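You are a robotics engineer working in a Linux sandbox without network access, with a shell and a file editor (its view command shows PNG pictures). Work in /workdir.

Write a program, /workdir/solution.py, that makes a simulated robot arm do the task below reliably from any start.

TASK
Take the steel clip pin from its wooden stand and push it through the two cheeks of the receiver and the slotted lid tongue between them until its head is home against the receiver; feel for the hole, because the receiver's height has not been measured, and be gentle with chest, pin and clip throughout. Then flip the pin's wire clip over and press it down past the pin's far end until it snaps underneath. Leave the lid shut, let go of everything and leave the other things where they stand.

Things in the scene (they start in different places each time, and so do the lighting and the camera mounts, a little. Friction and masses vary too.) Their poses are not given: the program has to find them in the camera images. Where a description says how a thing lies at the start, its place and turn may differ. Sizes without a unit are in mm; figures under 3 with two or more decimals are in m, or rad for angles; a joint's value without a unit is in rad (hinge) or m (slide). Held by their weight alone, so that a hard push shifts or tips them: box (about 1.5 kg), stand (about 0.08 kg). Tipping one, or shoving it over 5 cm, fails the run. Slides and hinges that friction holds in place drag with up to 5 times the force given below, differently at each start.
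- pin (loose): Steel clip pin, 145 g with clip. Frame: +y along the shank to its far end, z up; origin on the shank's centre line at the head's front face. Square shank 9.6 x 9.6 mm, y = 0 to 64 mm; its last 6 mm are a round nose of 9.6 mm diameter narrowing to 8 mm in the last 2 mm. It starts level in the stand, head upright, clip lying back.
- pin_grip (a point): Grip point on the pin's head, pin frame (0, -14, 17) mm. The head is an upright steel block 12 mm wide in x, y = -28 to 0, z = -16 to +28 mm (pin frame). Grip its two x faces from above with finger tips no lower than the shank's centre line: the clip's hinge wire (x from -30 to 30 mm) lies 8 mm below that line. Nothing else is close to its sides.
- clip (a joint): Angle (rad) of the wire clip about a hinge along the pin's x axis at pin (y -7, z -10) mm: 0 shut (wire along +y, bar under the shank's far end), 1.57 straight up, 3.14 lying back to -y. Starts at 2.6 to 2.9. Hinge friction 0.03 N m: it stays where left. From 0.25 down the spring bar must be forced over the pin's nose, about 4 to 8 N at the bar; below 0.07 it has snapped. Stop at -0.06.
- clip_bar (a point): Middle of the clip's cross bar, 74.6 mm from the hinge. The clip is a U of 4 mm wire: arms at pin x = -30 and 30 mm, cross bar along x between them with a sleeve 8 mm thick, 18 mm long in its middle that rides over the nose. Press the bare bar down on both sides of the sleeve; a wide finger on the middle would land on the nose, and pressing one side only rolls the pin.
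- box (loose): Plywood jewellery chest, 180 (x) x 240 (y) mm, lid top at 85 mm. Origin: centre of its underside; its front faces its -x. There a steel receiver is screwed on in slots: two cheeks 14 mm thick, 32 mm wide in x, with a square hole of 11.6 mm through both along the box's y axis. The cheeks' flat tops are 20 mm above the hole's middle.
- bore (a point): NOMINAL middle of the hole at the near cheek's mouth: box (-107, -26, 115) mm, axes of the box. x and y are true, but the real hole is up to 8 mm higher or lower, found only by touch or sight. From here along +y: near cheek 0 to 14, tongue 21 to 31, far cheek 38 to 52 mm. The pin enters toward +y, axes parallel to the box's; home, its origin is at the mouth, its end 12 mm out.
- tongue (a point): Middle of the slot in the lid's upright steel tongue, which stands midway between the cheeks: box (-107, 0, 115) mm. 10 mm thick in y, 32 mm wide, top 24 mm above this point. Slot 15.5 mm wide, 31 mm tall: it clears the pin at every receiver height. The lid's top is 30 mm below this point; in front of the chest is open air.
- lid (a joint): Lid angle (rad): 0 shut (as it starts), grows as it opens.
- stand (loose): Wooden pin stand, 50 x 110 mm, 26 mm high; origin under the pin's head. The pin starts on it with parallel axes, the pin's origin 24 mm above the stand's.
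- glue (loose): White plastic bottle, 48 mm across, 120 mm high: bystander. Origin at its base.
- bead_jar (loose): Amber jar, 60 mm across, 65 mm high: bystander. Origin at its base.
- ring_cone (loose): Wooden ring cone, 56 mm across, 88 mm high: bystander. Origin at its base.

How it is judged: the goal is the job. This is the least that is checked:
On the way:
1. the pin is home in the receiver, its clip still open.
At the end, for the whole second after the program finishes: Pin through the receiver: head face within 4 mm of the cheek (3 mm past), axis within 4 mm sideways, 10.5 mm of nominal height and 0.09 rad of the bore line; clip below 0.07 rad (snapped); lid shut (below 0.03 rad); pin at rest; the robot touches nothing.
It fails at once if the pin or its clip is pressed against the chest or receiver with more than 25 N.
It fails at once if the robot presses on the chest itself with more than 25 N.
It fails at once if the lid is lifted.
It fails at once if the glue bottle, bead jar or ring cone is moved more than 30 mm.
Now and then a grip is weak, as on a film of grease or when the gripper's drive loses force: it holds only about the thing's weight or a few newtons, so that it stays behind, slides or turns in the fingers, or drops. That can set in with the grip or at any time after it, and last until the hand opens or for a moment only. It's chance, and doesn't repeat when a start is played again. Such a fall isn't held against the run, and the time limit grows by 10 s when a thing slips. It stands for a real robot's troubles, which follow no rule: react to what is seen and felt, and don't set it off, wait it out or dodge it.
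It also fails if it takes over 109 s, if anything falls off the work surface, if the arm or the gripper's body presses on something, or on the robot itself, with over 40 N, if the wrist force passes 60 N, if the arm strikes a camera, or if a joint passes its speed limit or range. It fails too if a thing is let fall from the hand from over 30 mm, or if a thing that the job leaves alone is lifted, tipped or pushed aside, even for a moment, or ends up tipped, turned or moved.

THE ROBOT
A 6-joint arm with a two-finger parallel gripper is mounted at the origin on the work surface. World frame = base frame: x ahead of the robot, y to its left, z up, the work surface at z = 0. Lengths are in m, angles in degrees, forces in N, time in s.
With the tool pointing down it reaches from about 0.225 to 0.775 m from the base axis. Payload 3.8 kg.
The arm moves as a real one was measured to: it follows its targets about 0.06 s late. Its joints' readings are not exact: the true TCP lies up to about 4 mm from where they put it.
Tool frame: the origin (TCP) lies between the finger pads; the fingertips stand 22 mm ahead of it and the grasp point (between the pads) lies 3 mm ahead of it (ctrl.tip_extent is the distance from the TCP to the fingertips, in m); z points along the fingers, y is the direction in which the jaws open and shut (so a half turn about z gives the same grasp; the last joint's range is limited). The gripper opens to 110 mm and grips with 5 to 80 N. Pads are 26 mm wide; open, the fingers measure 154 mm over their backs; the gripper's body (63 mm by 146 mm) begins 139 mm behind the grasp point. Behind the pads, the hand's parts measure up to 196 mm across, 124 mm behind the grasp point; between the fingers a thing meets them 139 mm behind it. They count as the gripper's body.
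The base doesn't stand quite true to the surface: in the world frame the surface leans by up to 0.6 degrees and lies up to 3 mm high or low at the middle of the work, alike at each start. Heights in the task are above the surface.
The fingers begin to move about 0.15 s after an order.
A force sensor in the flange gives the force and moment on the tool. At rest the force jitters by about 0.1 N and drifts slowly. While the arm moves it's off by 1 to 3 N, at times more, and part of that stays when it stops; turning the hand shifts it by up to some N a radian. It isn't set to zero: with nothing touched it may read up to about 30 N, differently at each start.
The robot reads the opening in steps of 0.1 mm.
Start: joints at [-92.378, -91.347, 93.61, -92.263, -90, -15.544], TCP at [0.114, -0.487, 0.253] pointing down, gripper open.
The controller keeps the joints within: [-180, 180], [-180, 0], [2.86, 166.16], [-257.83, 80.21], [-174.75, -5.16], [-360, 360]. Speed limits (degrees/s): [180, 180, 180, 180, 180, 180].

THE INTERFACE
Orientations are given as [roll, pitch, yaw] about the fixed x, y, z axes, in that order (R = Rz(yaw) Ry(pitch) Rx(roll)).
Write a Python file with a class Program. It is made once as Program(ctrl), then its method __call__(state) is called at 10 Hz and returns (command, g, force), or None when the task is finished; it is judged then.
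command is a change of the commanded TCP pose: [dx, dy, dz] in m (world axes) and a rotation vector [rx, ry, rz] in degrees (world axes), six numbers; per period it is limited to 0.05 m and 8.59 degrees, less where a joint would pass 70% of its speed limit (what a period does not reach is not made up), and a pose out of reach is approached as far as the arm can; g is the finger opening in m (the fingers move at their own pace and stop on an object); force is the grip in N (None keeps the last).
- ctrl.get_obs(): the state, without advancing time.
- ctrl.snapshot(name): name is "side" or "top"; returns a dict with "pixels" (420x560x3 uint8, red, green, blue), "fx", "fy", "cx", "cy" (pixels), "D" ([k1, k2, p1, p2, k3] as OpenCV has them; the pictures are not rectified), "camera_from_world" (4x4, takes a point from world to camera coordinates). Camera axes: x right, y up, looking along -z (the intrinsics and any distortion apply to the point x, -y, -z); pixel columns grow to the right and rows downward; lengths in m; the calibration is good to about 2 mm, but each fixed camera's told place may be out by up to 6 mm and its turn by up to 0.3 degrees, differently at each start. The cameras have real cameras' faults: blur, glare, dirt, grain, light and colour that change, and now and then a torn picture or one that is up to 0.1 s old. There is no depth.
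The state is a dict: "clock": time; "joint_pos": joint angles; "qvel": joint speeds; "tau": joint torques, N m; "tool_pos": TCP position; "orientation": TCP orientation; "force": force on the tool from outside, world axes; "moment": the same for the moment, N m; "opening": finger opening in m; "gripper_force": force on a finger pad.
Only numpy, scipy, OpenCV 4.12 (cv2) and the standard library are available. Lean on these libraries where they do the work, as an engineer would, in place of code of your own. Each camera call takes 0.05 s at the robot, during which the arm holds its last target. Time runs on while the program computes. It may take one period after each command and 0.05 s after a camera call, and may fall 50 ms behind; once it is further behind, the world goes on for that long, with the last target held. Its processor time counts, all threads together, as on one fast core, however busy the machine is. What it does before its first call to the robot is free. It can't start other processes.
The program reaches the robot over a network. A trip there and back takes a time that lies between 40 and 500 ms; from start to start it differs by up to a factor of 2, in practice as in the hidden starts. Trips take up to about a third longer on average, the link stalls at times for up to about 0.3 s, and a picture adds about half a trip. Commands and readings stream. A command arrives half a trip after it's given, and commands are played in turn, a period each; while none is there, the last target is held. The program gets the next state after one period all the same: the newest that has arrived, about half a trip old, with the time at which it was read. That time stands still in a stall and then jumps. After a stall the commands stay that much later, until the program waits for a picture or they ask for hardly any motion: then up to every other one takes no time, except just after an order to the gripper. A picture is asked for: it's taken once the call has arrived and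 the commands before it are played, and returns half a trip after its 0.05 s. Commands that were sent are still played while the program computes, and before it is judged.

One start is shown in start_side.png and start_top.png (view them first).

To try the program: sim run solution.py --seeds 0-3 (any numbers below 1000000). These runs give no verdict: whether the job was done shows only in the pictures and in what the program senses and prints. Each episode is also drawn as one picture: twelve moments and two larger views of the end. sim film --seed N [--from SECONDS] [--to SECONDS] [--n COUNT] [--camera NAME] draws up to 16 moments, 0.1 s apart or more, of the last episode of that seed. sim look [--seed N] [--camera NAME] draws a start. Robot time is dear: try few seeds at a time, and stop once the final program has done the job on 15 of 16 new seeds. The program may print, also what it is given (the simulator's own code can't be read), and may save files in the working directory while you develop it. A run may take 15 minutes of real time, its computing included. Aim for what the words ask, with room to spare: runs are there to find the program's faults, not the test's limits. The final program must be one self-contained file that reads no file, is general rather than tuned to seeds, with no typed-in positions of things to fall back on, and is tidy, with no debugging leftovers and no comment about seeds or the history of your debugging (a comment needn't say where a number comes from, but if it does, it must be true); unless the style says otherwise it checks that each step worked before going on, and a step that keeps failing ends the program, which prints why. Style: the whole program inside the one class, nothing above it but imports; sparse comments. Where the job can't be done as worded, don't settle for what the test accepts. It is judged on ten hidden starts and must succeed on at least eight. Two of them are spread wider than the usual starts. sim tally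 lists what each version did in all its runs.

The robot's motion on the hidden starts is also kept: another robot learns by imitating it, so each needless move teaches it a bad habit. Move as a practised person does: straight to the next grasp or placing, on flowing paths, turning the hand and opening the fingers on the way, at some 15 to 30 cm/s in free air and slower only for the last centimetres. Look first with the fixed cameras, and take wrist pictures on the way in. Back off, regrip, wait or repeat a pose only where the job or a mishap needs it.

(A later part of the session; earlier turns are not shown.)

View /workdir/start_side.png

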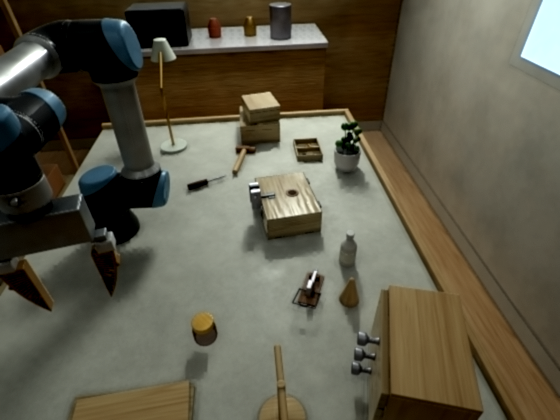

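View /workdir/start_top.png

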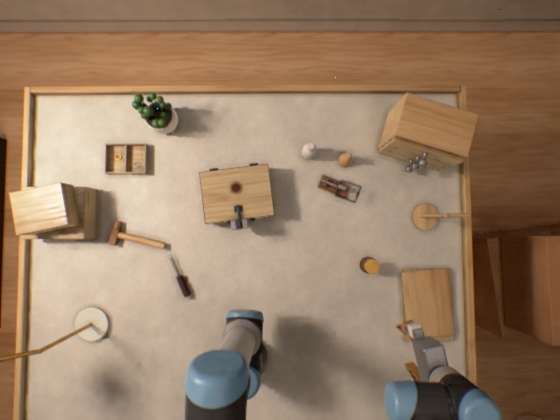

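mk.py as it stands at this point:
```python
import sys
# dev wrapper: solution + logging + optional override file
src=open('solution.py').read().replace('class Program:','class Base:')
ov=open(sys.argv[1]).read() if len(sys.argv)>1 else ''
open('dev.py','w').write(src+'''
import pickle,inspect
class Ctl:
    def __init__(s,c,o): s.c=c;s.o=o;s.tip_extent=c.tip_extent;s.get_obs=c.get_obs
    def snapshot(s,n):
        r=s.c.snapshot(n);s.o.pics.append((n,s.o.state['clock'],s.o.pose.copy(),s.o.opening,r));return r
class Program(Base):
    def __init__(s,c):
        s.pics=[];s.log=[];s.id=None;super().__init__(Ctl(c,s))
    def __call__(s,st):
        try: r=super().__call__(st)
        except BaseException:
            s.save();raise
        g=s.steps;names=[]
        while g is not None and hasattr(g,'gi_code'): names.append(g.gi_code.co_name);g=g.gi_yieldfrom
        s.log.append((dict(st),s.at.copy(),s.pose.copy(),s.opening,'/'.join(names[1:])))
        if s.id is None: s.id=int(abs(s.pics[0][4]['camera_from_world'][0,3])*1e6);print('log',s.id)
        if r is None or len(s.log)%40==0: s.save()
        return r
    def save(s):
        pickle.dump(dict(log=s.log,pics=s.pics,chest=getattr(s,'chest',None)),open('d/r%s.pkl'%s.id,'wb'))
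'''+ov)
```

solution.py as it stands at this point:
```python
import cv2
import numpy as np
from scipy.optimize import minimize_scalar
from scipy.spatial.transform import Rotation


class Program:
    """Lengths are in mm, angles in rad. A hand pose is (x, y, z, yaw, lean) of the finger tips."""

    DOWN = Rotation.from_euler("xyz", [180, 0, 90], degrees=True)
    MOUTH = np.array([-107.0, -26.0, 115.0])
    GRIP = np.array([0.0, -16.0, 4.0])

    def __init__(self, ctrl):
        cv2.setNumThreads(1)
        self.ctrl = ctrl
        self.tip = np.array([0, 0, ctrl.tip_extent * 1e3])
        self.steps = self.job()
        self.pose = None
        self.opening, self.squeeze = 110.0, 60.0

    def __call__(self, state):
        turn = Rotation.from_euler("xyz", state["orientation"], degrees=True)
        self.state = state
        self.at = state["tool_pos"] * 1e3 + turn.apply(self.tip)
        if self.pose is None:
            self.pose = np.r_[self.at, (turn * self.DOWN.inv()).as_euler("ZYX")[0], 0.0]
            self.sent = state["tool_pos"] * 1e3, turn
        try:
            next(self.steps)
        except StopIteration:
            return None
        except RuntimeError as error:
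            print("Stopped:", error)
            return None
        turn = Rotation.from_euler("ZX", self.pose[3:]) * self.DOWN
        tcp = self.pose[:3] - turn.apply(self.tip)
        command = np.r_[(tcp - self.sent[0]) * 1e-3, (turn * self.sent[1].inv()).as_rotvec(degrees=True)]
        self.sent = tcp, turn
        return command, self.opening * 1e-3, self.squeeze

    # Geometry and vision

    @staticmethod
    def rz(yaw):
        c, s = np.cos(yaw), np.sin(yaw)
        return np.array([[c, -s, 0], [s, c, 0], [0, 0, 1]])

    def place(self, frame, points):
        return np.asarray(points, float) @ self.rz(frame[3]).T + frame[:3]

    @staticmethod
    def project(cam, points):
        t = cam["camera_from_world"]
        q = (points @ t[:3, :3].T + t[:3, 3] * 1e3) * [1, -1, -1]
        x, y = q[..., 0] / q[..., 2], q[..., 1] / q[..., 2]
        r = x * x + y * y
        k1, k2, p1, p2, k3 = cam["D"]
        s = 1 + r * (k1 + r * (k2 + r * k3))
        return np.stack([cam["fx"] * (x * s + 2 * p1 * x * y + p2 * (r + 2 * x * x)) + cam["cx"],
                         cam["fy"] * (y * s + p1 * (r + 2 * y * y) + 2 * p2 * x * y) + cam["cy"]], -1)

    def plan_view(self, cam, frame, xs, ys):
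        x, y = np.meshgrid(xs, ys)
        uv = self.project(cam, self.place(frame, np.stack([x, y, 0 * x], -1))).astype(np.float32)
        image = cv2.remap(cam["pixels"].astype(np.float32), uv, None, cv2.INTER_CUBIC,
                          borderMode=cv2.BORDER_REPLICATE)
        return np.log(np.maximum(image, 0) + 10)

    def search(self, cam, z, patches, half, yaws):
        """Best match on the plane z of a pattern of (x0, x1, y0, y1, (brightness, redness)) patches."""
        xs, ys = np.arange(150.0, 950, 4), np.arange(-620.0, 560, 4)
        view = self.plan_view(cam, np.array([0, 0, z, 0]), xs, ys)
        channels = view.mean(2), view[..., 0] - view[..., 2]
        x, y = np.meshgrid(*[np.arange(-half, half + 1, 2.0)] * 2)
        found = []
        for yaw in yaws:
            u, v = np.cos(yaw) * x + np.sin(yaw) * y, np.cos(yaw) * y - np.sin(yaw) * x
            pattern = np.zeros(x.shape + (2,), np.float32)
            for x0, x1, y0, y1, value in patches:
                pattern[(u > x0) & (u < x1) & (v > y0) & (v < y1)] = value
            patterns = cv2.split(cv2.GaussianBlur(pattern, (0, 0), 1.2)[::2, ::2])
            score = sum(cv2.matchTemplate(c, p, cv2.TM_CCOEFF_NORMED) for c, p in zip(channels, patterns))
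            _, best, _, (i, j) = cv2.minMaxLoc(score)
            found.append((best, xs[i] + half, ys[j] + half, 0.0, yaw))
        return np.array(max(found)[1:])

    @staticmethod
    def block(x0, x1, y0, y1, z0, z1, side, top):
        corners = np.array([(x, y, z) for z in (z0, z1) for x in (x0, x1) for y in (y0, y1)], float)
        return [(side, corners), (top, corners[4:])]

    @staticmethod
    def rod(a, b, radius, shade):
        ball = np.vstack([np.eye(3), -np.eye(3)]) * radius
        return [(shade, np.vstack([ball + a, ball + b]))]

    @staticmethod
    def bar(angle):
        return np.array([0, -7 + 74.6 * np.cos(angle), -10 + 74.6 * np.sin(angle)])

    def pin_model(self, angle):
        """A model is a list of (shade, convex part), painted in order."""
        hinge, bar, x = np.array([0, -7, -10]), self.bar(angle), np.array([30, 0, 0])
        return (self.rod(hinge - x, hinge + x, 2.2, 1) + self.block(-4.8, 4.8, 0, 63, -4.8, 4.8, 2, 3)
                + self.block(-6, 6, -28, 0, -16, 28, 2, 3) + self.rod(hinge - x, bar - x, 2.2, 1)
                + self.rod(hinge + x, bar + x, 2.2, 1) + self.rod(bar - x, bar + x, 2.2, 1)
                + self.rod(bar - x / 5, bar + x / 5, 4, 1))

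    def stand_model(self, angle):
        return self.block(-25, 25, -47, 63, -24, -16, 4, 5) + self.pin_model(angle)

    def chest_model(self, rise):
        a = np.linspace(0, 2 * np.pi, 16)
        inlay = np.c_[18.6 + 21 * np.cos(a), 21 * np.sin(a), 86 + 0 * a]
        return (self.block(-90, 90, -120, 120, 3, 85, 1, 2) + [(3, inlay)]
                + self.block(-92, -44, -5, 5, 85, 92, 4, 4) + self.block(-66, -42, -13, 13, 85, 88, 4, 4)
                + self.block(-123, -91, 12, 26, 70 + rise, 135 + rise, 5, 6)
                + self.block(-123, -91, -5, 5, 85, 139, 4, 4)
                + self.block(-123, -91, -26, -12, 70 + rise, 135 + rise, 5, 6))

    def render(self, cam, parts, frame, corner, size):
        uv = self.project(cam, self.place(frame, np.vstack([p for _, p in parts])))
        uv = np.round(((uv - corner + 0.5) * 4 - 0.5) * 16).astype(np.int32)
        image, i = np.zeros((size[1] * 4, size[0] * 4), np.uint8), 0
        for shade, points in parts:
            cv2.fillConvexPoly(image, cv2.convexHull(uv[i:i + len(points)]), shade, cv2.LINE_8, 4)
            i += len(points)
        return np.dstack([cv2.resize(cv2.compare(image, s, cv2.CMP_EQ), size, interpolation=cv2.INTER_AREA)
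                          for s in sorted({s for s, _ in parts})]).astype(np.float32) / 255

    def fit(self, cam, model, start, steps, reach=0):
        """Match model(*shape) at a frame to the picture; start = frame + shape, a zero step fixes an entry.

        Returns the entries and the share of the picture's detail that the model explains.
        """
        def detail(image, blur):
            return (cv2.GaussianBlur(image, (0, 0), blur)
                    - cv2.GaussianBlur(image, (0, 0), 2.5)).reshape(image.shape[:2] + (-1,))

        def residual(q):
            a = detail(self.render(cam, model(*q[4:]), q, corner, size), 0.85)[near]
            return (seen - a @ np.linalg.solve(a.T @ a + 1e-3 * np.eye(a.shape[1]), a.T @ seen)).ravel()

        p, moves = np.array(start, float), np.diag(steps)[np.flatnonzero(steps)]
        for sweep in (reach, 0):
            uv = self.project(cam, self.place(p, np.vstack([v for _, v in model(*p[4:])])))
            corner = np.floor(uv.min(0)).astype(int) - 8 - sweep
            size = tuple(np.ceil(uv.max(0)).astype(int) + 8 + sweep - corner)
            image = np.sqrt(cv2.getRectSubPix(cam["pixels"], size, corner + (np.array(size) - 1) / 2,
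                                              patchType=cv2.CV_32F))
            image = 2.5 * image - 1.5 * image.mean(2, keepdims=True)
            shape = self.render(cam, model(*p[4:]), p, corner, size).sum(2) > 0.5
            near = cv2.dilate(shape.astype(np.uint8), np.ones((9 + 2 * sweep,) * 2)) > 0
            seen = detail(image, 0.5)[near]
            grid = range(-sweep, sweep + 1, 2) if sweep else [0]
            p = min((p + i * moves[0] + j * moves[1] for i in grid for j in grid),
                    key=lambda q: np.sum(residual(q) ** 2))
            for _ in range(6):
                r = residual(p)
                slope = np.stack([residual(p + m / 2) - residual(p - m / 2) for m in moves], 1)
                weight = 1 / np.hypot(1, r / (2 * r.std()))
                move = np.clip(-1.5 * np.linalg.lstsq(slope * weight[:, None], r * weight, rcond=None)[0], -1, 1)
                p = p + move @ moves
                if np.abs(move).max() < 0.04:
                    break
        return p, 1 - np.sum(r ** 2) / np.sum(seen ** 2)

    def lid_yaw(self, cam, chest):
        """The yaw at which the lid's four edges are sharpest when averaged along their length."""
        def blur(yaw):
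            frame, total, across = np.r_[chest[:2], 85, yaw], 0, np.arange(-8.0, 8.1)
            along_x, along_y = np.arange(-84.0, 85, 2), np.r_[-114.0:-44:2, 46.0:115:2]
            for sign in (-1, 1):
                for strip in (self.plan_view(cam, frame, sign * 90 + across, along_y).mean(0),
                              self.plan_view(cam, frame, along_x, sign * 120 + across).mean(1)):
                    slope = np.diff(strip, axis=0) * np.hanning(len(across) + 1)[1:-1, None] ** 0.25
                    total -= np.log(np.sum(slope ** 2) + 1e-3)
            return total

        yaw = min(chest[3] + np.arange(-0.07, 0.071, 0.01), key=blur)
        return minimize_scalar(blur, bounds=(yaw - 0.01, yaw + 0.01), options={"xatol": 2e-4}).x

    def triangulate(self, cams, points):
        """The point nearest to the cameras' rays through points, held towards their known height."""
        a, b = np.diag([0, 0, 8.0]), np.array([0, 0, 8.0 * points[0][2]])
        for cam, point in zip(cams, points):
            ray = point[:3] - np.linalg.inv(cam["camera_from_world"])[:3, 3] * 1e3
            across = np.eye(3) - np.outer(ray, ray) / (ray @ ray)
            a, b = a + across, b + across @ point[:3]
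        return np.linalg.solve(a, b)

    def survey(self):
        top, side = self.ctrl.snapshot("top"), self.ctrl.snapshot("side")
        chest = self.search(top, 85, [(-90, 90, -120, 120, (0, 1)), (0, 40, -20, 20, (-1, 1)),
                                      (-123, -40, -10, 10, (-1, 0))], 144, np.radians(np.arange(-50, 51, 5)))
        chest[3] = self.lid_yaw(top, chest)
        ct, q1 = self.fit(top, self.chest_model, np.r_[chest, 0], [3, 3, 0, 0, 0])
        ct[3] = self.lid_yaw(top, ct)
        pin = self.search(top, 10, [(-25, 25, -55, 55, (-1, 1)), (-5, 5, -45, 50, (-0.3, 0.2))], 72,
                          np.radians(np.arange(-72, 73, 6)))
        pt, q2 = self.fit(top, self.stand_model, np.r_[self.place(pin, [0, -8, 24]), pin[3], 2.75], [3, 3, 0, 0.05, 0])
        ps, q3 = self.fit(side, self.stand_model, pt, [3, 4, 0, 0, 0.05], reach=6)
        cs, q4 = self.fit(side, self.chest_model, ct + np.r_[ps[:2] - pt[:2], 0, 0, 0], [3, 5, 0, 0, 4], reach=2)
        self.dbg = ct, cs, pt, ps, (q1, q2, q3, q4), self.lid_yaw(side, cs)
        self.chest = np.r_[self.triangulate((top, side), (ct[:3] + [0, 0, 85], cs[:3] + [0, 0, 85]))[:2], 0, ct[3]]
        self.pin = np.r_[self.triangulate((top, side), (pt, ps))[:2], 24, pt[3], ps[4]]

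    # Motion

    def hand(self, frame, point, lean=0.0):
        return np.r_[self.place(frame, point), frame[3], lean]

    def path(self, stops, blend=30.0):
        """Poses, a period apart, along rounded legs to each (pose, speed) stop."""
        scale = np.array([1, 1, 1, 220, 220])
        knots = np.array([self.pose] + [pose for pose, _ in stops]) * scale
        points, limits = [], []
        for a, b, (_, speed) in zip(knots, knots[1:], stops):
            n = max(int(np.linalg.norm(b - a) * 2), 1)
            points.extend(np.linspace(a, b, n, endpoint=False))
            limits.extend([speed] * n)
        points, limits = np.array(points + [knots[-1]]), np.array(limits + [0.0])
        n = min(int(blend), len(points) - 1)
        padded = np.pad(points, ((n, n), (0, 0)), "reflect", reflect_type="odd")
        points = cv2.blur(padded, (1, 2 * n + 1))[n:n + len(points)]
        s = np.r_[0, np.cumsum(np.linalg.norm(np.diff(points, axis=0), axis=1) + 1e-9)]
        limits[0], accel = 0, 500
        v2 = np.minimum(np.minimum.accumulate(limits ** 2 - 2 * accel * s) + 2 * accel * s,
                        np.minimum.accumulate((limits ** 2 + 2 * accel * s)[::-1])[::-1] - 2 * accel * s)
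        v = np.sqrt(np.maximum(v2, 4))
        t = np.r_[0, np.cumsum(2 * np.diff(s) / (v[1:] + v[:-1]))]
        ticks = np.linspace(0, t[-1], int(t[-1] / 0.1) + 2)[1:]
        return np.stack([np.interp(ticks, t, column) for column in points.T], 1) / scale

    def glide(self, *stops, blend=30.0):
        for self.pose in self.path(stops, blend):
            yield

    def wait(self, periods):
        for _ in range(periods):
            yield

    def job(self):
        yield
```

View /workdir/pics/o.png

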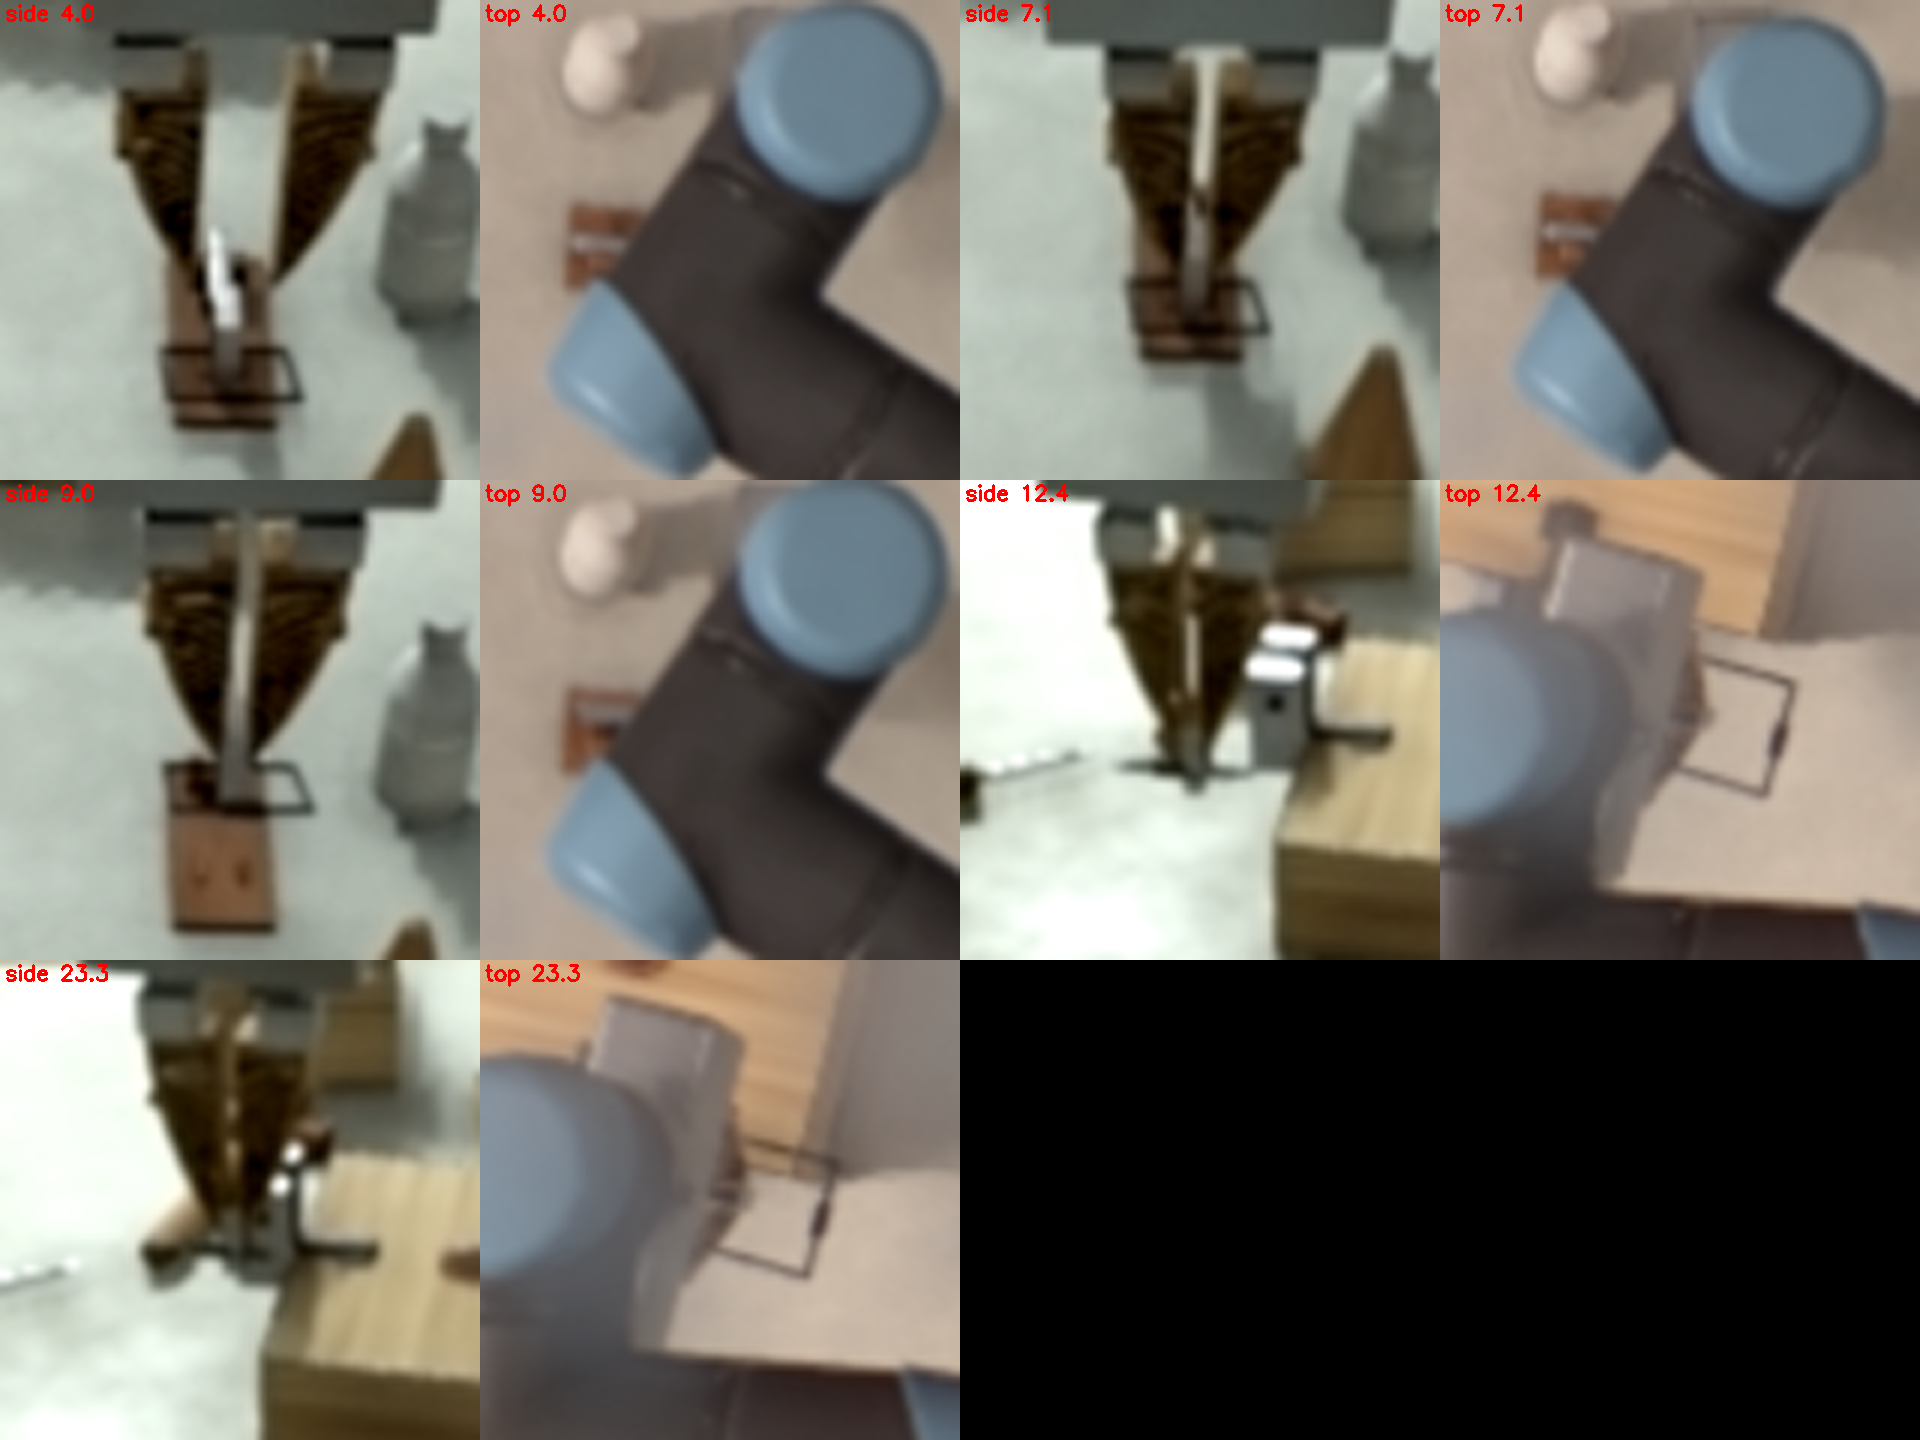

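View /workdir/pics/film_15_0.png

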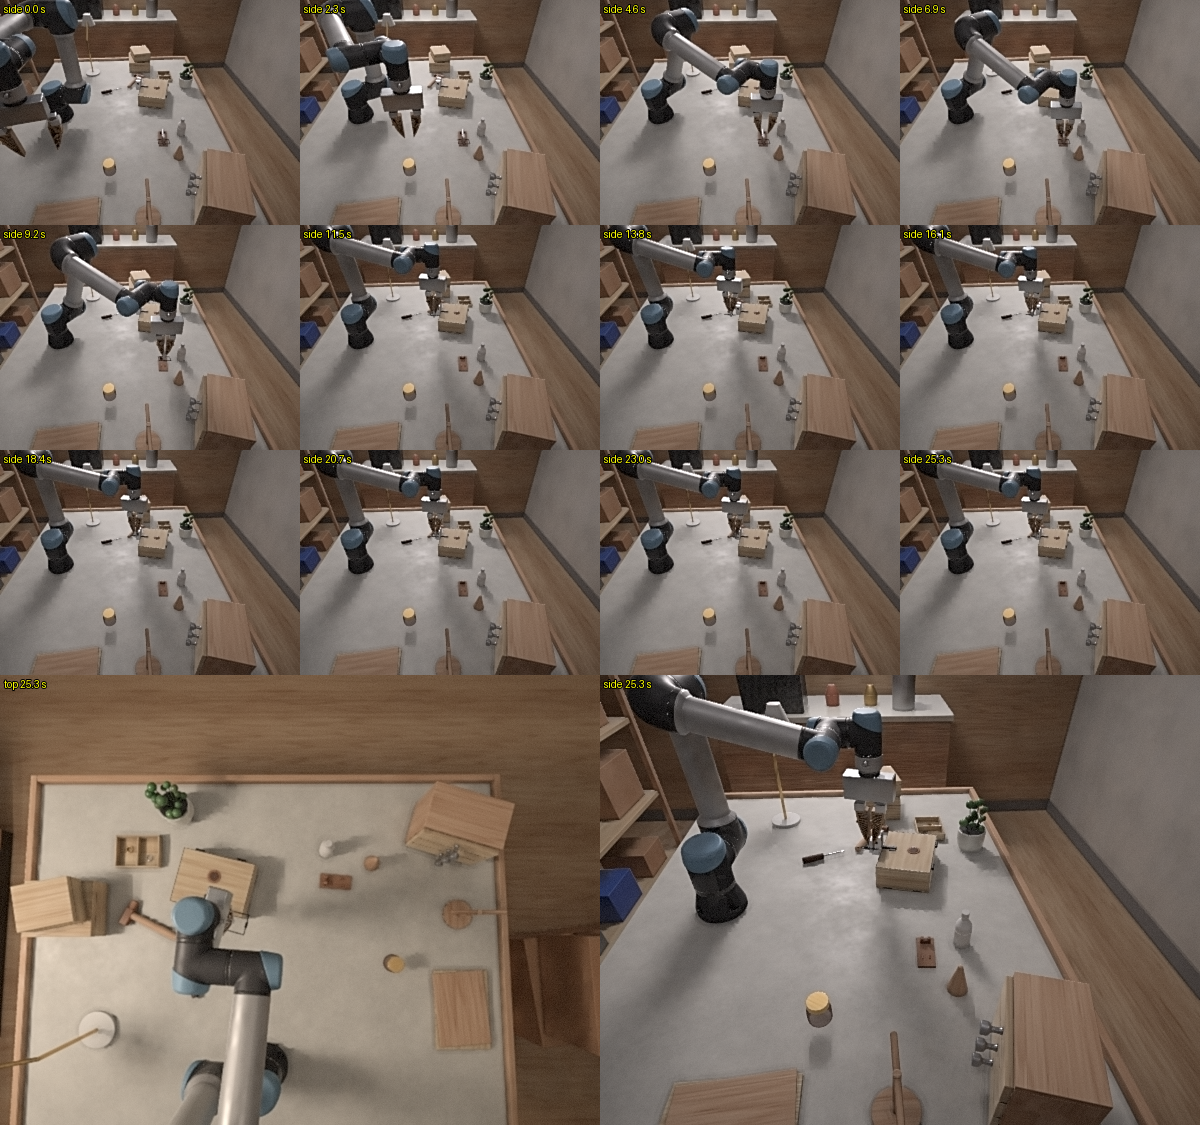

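```bash
cd /workdir; cat > fg.py <<'E'
import pickle,cv2,numpy as np,solution
np.set_printoptions(precision=1,suppress=True,linewidth=200)
class C: tip_extent=.022
P=solution.Program(C());d=pickle.load(open('d/r111150.pkl','rb'));V=[]
def model(o):
  def m(a,zk,t,h,w,w2,zb,wb):
    parts=[]
    for s in(-1,1):
        parts+=P.block(s*(o/2+12),s*(o/2+t),-w2,w2,h,zb+10,2,2)
    for s in(-1,1):
        parts+=[(1,np.array([(s*(o/2+x),y*ww,z) for x,z,ww in((0,0,w),(a,0,w),(t,zk,w2),(t,h,w2),(0,h,w2)) for y in(-1,1)]))]
    return parts+P.block(-wb,wb,-31.5,31.5,zb,zb+60,3,3)
  return m
for i,o in((2,36),(4,12),(6,12),(8,12),(10,12)):
    n,t,pose,op,c=d['pics'][i]
    p,q=P.fit(c,model(o),np.r_[pose[:4],2,85,43,115,13,13,158,73],[3,4,0,0,2,4,2,4,0,0,4,3],reach=4)
    print(p[:3]-pose[:3],p[4:],q)
    u=P.project(c,pose[:3]+[0,0,80]).astype(int)-50
    im=cv2.resize(c['pixels'][u[1]:u[1]+100,u[0]:u[0]+100],None,fx=6,fy=6,interpolation=cv2.INTER_CUBIC)
    im=(255*(im/255)**.6).astype('u1')
    for s,v in model(o)(*p[4:]): cv2.polylines(im,[cv2.convexHull(((P.project(c,P.place(p,v))-u+.5)*6).astype('i4'))],True,(255,0,0))
    V.append(im)
c=d['pics'][1][4];V.append((255*(cv2.resize(c['pixels'][160:310,:150],(600,600),interpolation=cv2.INTER_CUBIC)/255)**.6).astype('u1'))
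cv2.imwrite('pics/o.png',np.vstack([np.hstack(V[:3]),np.hstack(V[3:])])[...,::-1])
E
python3 fg.py
```

View /workdir/pics/o.png

```text
[-0.9  2.8  0. ] [  3.   88.4  38.5 121.   13.   13.  165.8  70.2] 0.273911845007371
[ 1.6 17.1  0. ] [  7.9  80.4  38.8 104.7  13.   13.  153.8  70.6] 0.33475152752679893
[ 1.5 16.   0. ] [  6.6  74.2  37.3  99.9  13.   13.  154.8  72.8] 0.35571910435215004
[-3.6 13.1  0. ] [  3.9  79.2  33.6  99.5  13.   13.  159.7  66.5] 0.2818424849544935
[-3.2 26.9  0. ] [  8.5  95.7  37.7  94.   13.   13.  152.8  69.7] 0.2677828234728713
```

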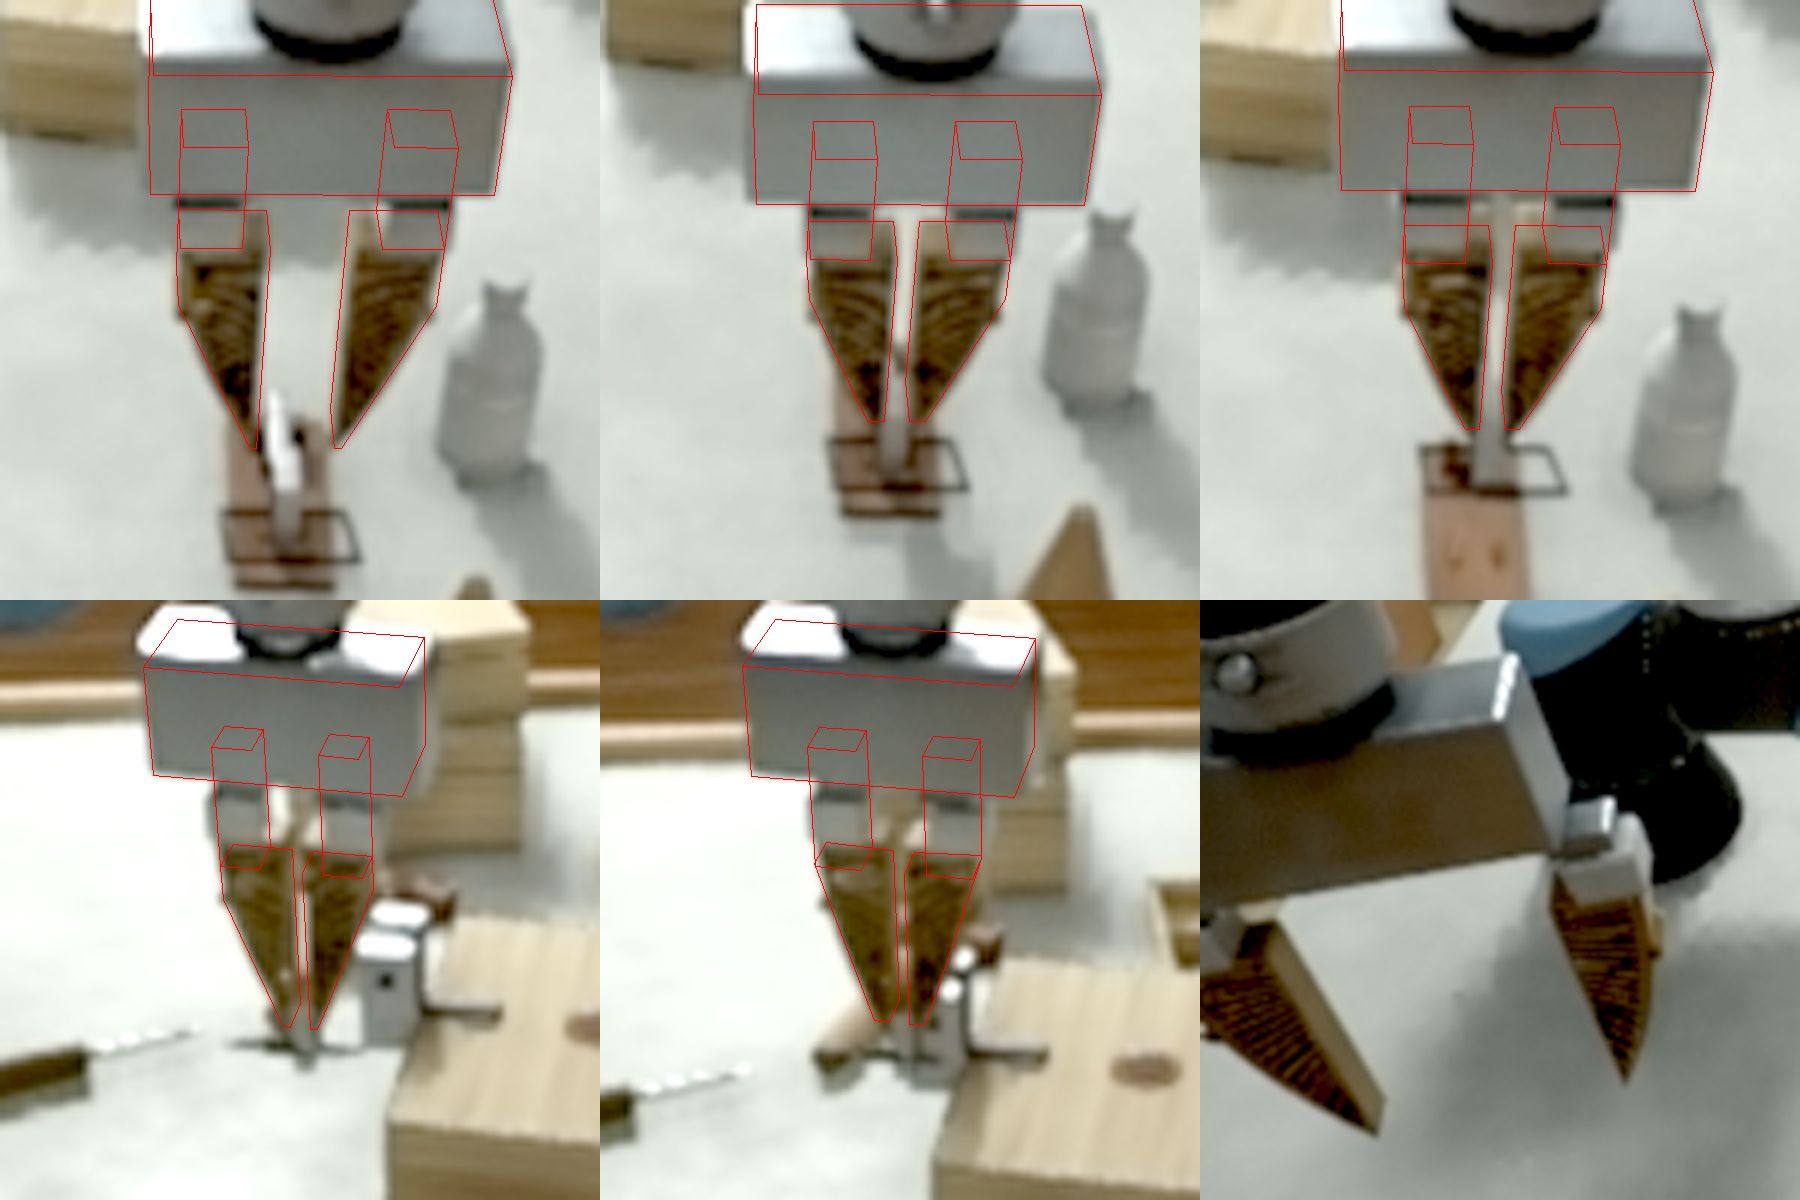

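```bash
cd /workdir; cat > e2.py <<'E'
    def probe(s,d,n,v=0.6,lim=2.5):
        yield from s.wait(5)
        f0=s.state['force'].copy();p0=s.pose.copy();H=[]
        for i in range(n):
            f=-(s.state['force']-f0)@d;H.append((f,s.at.copy()))
            if f>lim: break
            s.pose=s.pose+np.r_[d*v,0,0];yield
        s.hit=(H[-2][1]+H[-1][1])/2-d*.2
        yield from s.glide((s.pose-np.r_[d*6,0,0],30))
    def job(s):
        s.survey();pin=s.pin;B=s.chest;s.truth={}
        s.opening=36
        yield from s.glide((s.hand(pin,s.GRIP+[0,-20,130]),280),(s.hand(pin,s.GRIP+[0,0,45]),200))
        yield from s.wait(1);s.ctrl.snapshot('side')
        s.opening=0;s.squeeze=10;R=s.rz(B[3])
        yield from s.glide((s.hand(pin,[0,-14,36]),60))
        yield from s.probe(-R[:,2],30);print('head top',s.hit[2]-52,pin[:2])
        M=np.r_[s.place(B,s.MOUTH),B[3]];s.opening=12
        yield from s.glide((s.pose+[0,0,100,0,0],200),(s.hand(M,s.GRIP+[0,-110,45]),250),(s.hand(M,s.GRIP+[0,-54,40]),100))
        yield from s.wait(1);s.ctrl.snapshot('side');s.opening=0
        yield from s.glide((s.hand(M,[0,-26,-5]),100))
        yield from s.probe(R[:,1],50);print('y',((s.hit-M[:3])@R)[1]+13)
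        yield from s.glide((s.pose+[0,0,48,0,0],100),(s.hand(M,[0,0,43]),100),(s.hand(M,[0,0,25+s.dbg[1][4]]),50),blend=8)
        yield from s.probe(-R[:,2],30);print('cheek top',s.hit[2]-135,'seen',s.dbg[1][4])
        yield from s.glide((s.hand(M,[0,0,45]),100),(s.hand(M,[40,-25,40]),100),(s.hand(M,[40,-25,-22]),100),blend=8)
        yield from s.probe(-R[:,2],30);print('lid',s.hit[2]-85,B[:2])
E
python3 mk.py e2.py; sim run dev.py --seeds 0-5
```

```text
seed 0: ran (25.57 s, 0.55 s of it while the program computed)
  peaks (forces smoothed over 0.04 s; joint_speed as a share of its limit): {'wrist_N': 14.72, 'joint_speed': 0.23}
  printed:
    log 111150
    head top -4.273140541090683 [ 615.00668363 -247.91862446]
    y -0.20420672101217363
    cheek top -0.21317418373365626 seen 4.728885050939606
    lid -4.927312897891355 [605.14297443 165.42139591]
seed 1: ran (23.13 s, 0.42 s of it while the program computed)
  peaks (forces smoothed over 0.04 s; joint_speed as a share of its limit): {'wrist_N': 11.94, 'joint_speed': 0.21}
  printed:
    log 89328
    head top -4.238444846015746 [ 567.76373345 -206.36961218]
    y -4.972888645793134
    cheek top -8.063152811165466 seen -5.733118826776283
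    lid -4.750473320433713 [618.65625176 100.56011084]
seed 2: ran (24.4 s, 0.62 s of it while the program computed)
  peaks (forces smoothed over 0.04 s; joint_speed as a share of its limit): {'wrist_N': 14.86, 'joint_speed': 0.24}
  printed:
    log 123394
    head top -4.571581755810328 [ 580.15449255 -313.78958441]
    y -2.2841547833838796
    cheek top -3.729851577996044 seen -2.567688923890995
    lid -5.089257751207882 [609.07309572 163.49976082]
seed 3: ran (24.94 s, 0.6 s of it while the program computed)
  peaks (forces smoothed over 0.04 s; joint_speed as a share of its limit): {'wrist_N': 13.0, 'joint_speed': 0.24}
  printed:
    log 101017
    head top -4.616876497674049 [ 440.38278359 -239.76979296]
    y 5.416553510210275
    cheek top -11.489017255295764 seen -8.615697564411908
    lid -4.643858776068001 [546.89987846  56.9260084 ]
seed 4: ran (25.99 s, 0.51 s of it while the program computed)
  peaks (forces smoothed over 0.04 s; joint_speed as a share of its limit): {'wrist_N': 18.3, 'joint_speed': 0.25}
  printed:
    log 101185
    head top -4.20374215578304 [ 598.2666479  -242.13017548]
    y 2.810385620134886
    cheek top -3.4470359118099623 seen 0.6885812965369215
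    lid -4.731198799141353 [617.59833833  30.31002405]
seed 5: ran (26.35 s, 0.62 s of it while the program computed)
  peaks (forces smoothed over 0.04 s; joint_speed as a share of its limit): {'wrist_N': 13.83, 'joint_speed': 0.31}
  printed:
    log 103851
    head top -4.496223789359888 [ 503.3945222  -289.37919493]
    y 1.1525913043351625
    cheek top -12.679298355153364 seen -5.124078204414483
    lid -5.108680655175547 [573.9285433  209.44721865]
seed 0 drawn, picture: /workdir/pics/film_21_0.png
seed 1 drawn, picture: /workdir/pics/film_21_1.png
seed 2 drawn, picture: /workdir/pics/film_21_2.png
seed 3 drawn, picture: /workdir/pics/film_21_3.png
seed 4 drawn, picture: /workdir/pics/film_21_4.png
seed 5 drawn, picture: /workdir/pics/film_21_5.png
6 run
```

```bash
cd /workdir; python3 - <<'E'
s=open('solution.py').read()
s=s.replace('''    def fit(self, cam, model, start, steps, reach=0):''','''    def fit(self, cam, model, start, steps, reach=0, backdrop=None):''')
s=s.replace('''        def residual(q):
            a = detail(self.render(cam, model(*q[4:]), q, corner, size), 0.85)[near]
''','''        def crop(picture):
            patch = np.sqrt(cv2.getRectSubPix(picture["pixels"], size, corner + (np.array(size) - 1) / 2,
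                                              patchType=cv2.CV_32F))
            return 2.5 * patch - 1.5 * patch.mean(2, keepdims=True)

        def residual(q):
            layers = self.render(cam, model(*q[4:]), q, corner, size)
            a = detail(layers, 0.85)[near]
            if backdrop:
                a = np.c_[a, detail(behind * (1 - layers.sum(2, keepdims=True)), 0.6)[near]]
''')
s=s.replace('''            image = np.sqrt(cv2.getRectSubPix(cam["pixels"], size, corner + (np.array(size) - 1) / 2,
                                              patchType=cv2.CV_32F))
            image = 2.5 * image - 1.5 * image.mean(2, keepdims=True)
''','').replace('seen = detail(image, 0.5)[near]','seen, behind = detail(crop(cam), 0.5)[near], backdrop and crop(backdrop) / 16')
open('solution.py','w').write(s)
E
cat > fg.py <<'E'
import pickle,cv2,numpy as np,solution,sys
np.set_printoptions(precision=1,suppress=True,linewidth=200)
class C:
    tip_extent=.022
    def snapshot(s,n): return d['pics'][n=='side'][4]
P=solution.Program(C());V=[]
def model(o):
  def m(a,t1,t2,h,w,xi,xo,zk,hb):
    parts=[]
    for s in(-1,1):
        prof=[(0,0),(a,0),(t1,40),(t2,85),(t2,h),(0,h)]
        parts+=[(1,np.array([(s*(o/2+x),y*w,z) for x,z in prof+[(0,150)] for y in(-1,1)]))]
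        parts+=[(2,np.array([(s*(o/2+x),-w,z) for x,z in prof]))]
        parts+=P.block(s*(o/2+xi),s*(o/2+xo),-w,w,h,zk,3,3)+P.block(s*(o/2+xi),s*(o/2+xo),-w,w,zk,160,7,7)
    return parts+P.block(-73,73,-31.5,31.5,158,158+hb,4,5)+P.block(-73,73,-31.5,-31.5,158,158+hb,6,6)[:1]
  return m
S0=np.array([2,23,39,115,13,12,42,133,62.]);free=int(sys.argv[1]);A=[]
if not free:S0=np.load('d/S.npy')
for id,ty in zip((111150,89328,123394,101017,101185,103851),(-.2,-4.97,-2.28,5.42,2.81,1.15)):
  d=pickle.load(open('d/r%d.pkl'%id,'rb'));P.survey();ct,cs,pt,ps,*_=P.dbg;R=P.rz(P.chest[3])
  for i in(2,3):
    n,t,pose,o,c=d['pics'][i];pose=pose+[0,0,4.5,0,0]
    p,q=P.fit(c,model(o),np.r_[pose[:4],S0],np.r_[3,4,0,0,S0*0],reach=6,backdrop=d['pics'][1][4])
    if free:p,q=P.fit(c,model(o),p,[3,4,0,0,2,2,2,4,0,3,3,4,4],backdrop=d['pics'][1][4])
    off=p[:3]-pose[:3];A.append(p[4:]);cor=cs[:3]-off-P.chest[:3]
    print(id,i,off[:2],p[4:] if free else '','%.2f'%q,'corr box',(cor@R)[:2],'true y',ty,'pin corr',(ps[:3]-off-P.pin[:3])[:2] if i==2 else '')
    u=P.project(c,pose[:3]+[0,0,90]).astype(int)-50
    im=cv2.resize(c['pixels'][u[1]:u[1]+100,u[0]:u[0]+100],None,fx=5,fy=5,interpolation=cv2.INTER_CUBIC)
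    im=(255*(im/255)**.6).astype('u1')
    for s,v in model(o)(*p[4:]): cv2.polylines(im,[cv2.convexHull(((P.project(c,P.place(p,v))-u+.5)*5).astype('i4'))],True,(255,0,0))
    V.append(im)
if free:np.save('d/S.npy',np.median(A,0));print(np.median(A,0))
cv2.imwrite('pics/o.png',np.vstack([np.hstack(V[i:i+4]) for i in(0,4,8)])[...,::-1])
E
export OMP_NUM_THREADS=1; python3 fg.py 1;python3 fg.py 0
```

View /workdir/pics/o.png

```text
111150 2 [-2.   3.3] [  4.8  21.4  37.  111.3  13.   15.9  40.7 139.1  63.7] 0.50 corr box [-0.1 -9.3] true y -0.2 pin corr [-1.6 -8. ]
111150 3 [-2.   7.5] [  2.3  21.3  35.1 110.8  13.   11.   40.  136.3  66.7] 0.55 corr box [  0.8 -13.5] true y -0.2 pin corr 
89328 2 [-0.4 -3.5] [  0.8  21.1  37.  114.6  13.   15.9  48.9 136.6  59.6] 0.39 corr box [ -0.3 -11.5] true y -4.97 pin corr [ 2.3 -9.6]
89328 3 [-2.2  0.5] [  8.   24.5  39.6 109.7  13.    7.7  40.1 135.5  59.7] 0.53 corr box [  0.5 -15.8] true y -4.97 pin corr 
123394 2 [ 5.1 13.1] [  6.2  24.   37.8 106.4  13.   12.5  41.8 131.3  70.8] 0.44 corr box [ -4.2 -13.9] true y -2.28 pin corr [ -5.8 -12.1]
123394 3 [ 2.9 10.5] [  1.9  21.5  34.8 112.1  13.   11.4  40.8 137.5  66.6] 0.53 corr box [ -2.6 -10.9] true y -2.28 pin corr 
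101017 2 [2.  4.9] [  5.2  23.9  36.9 111.3  13.   12.9  41.7 133.4  70. ] 0.39 corr box [-1.8 -9.3] true y 5.42 pin corr [-1.  -6.9]
101017 3 [1.5 1.1] [  4.5  22.2  36.7 112.9  13.   11.9  40.8 134.5  65.1] 0.60 corr box [-1.1 -5.5] true y 5.42 pin corr 
101185 2 [-4.8  7.1] [  3.5  22.1  38.9 131.1  13.    5.1  41.1 133.9  70.1] 0.36 corr box [ 6.8 -9.6] true y 2.81 pin corr [  5.5 -10.6]
101185 3 [-3.7  8.4] [  5.   22.4  37.5 110.5  13.   14.2  41.  123.8  64.7] 0.65 corr box [  5.9 -11. ] true y 2.81 pin corr 
103851 2 [-0.8 10.1] [  4.9  24.1  37.1 108.5  13.   15.   40.9 132.9  60.6] 0.40 corr box [ 0.6 -9. ] true y 1.15 pin corr [  1.3 -12.4]
103851 3 [-3.8 14. ] [  3.1  21.2  34.2 109.7  13.   11.6  40.6 136.2  62.4] 0.54 corr box [  4.  -12.6] true y 1.15 pin corr 
[  4.7  22.2  37.  111.1  13.   12.2  40.8 135.   64.9]
111150 2 [-1.7  5.2]  0.49 corr box [  0.  -11.3] true y -0.2 pin corr [-1.9 -9.9]
111150 3 [-1.8 11.1]  0.54 corr box [  1.5 -17. ] true y -0.2 pin corr 
89328 2 [-0.3 -1. ]  0.36 corr box [ -0.9 -13.9] true y -4.97 pin corr [  2.2 -12.2]
89328 3 [-1.9 -1.3]  0.50 corr box [  0.6 -13.9] true y -4.97 pin corr 
123394 2 [ 4.9 11.1]  0.40 corr box [ -4.4 -11.9] true y -2.28 pin corr [ -5.5 -10.1]
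123394 3 [ 3.  13.6]  0.52 corr box [ -2. -14.] true y -2.28 pin corr 
101017 2 [1.8 5. ]  0.35 corr box [-1.6 -9.5] true y 5.42 pin corr [-0.8 -7.1]
101017 3 [1.6 1.4]  0.60 corr box [-1.2 -5.9] true y 5.42 pin corr 
101185 2 [-4.3 12.2]  0.31 corr box [  7.4 -14.7] true y 2.81 pin corr [  5.1 -15.6]
101185 3 [-3.7  7.7]  0.64 corr box [  5.8 -10.5] true y 2.81 pin corr 
103851 2 [-0.9  8.5]  0.39 corr box [ 0.5 -7.4] true y 1.15 pin corr [  1.4 -10.8]
103851 3 [-3.9 14.2]  0.50 corr box [  4.  -12.7] true y 1.15 pin corr
```

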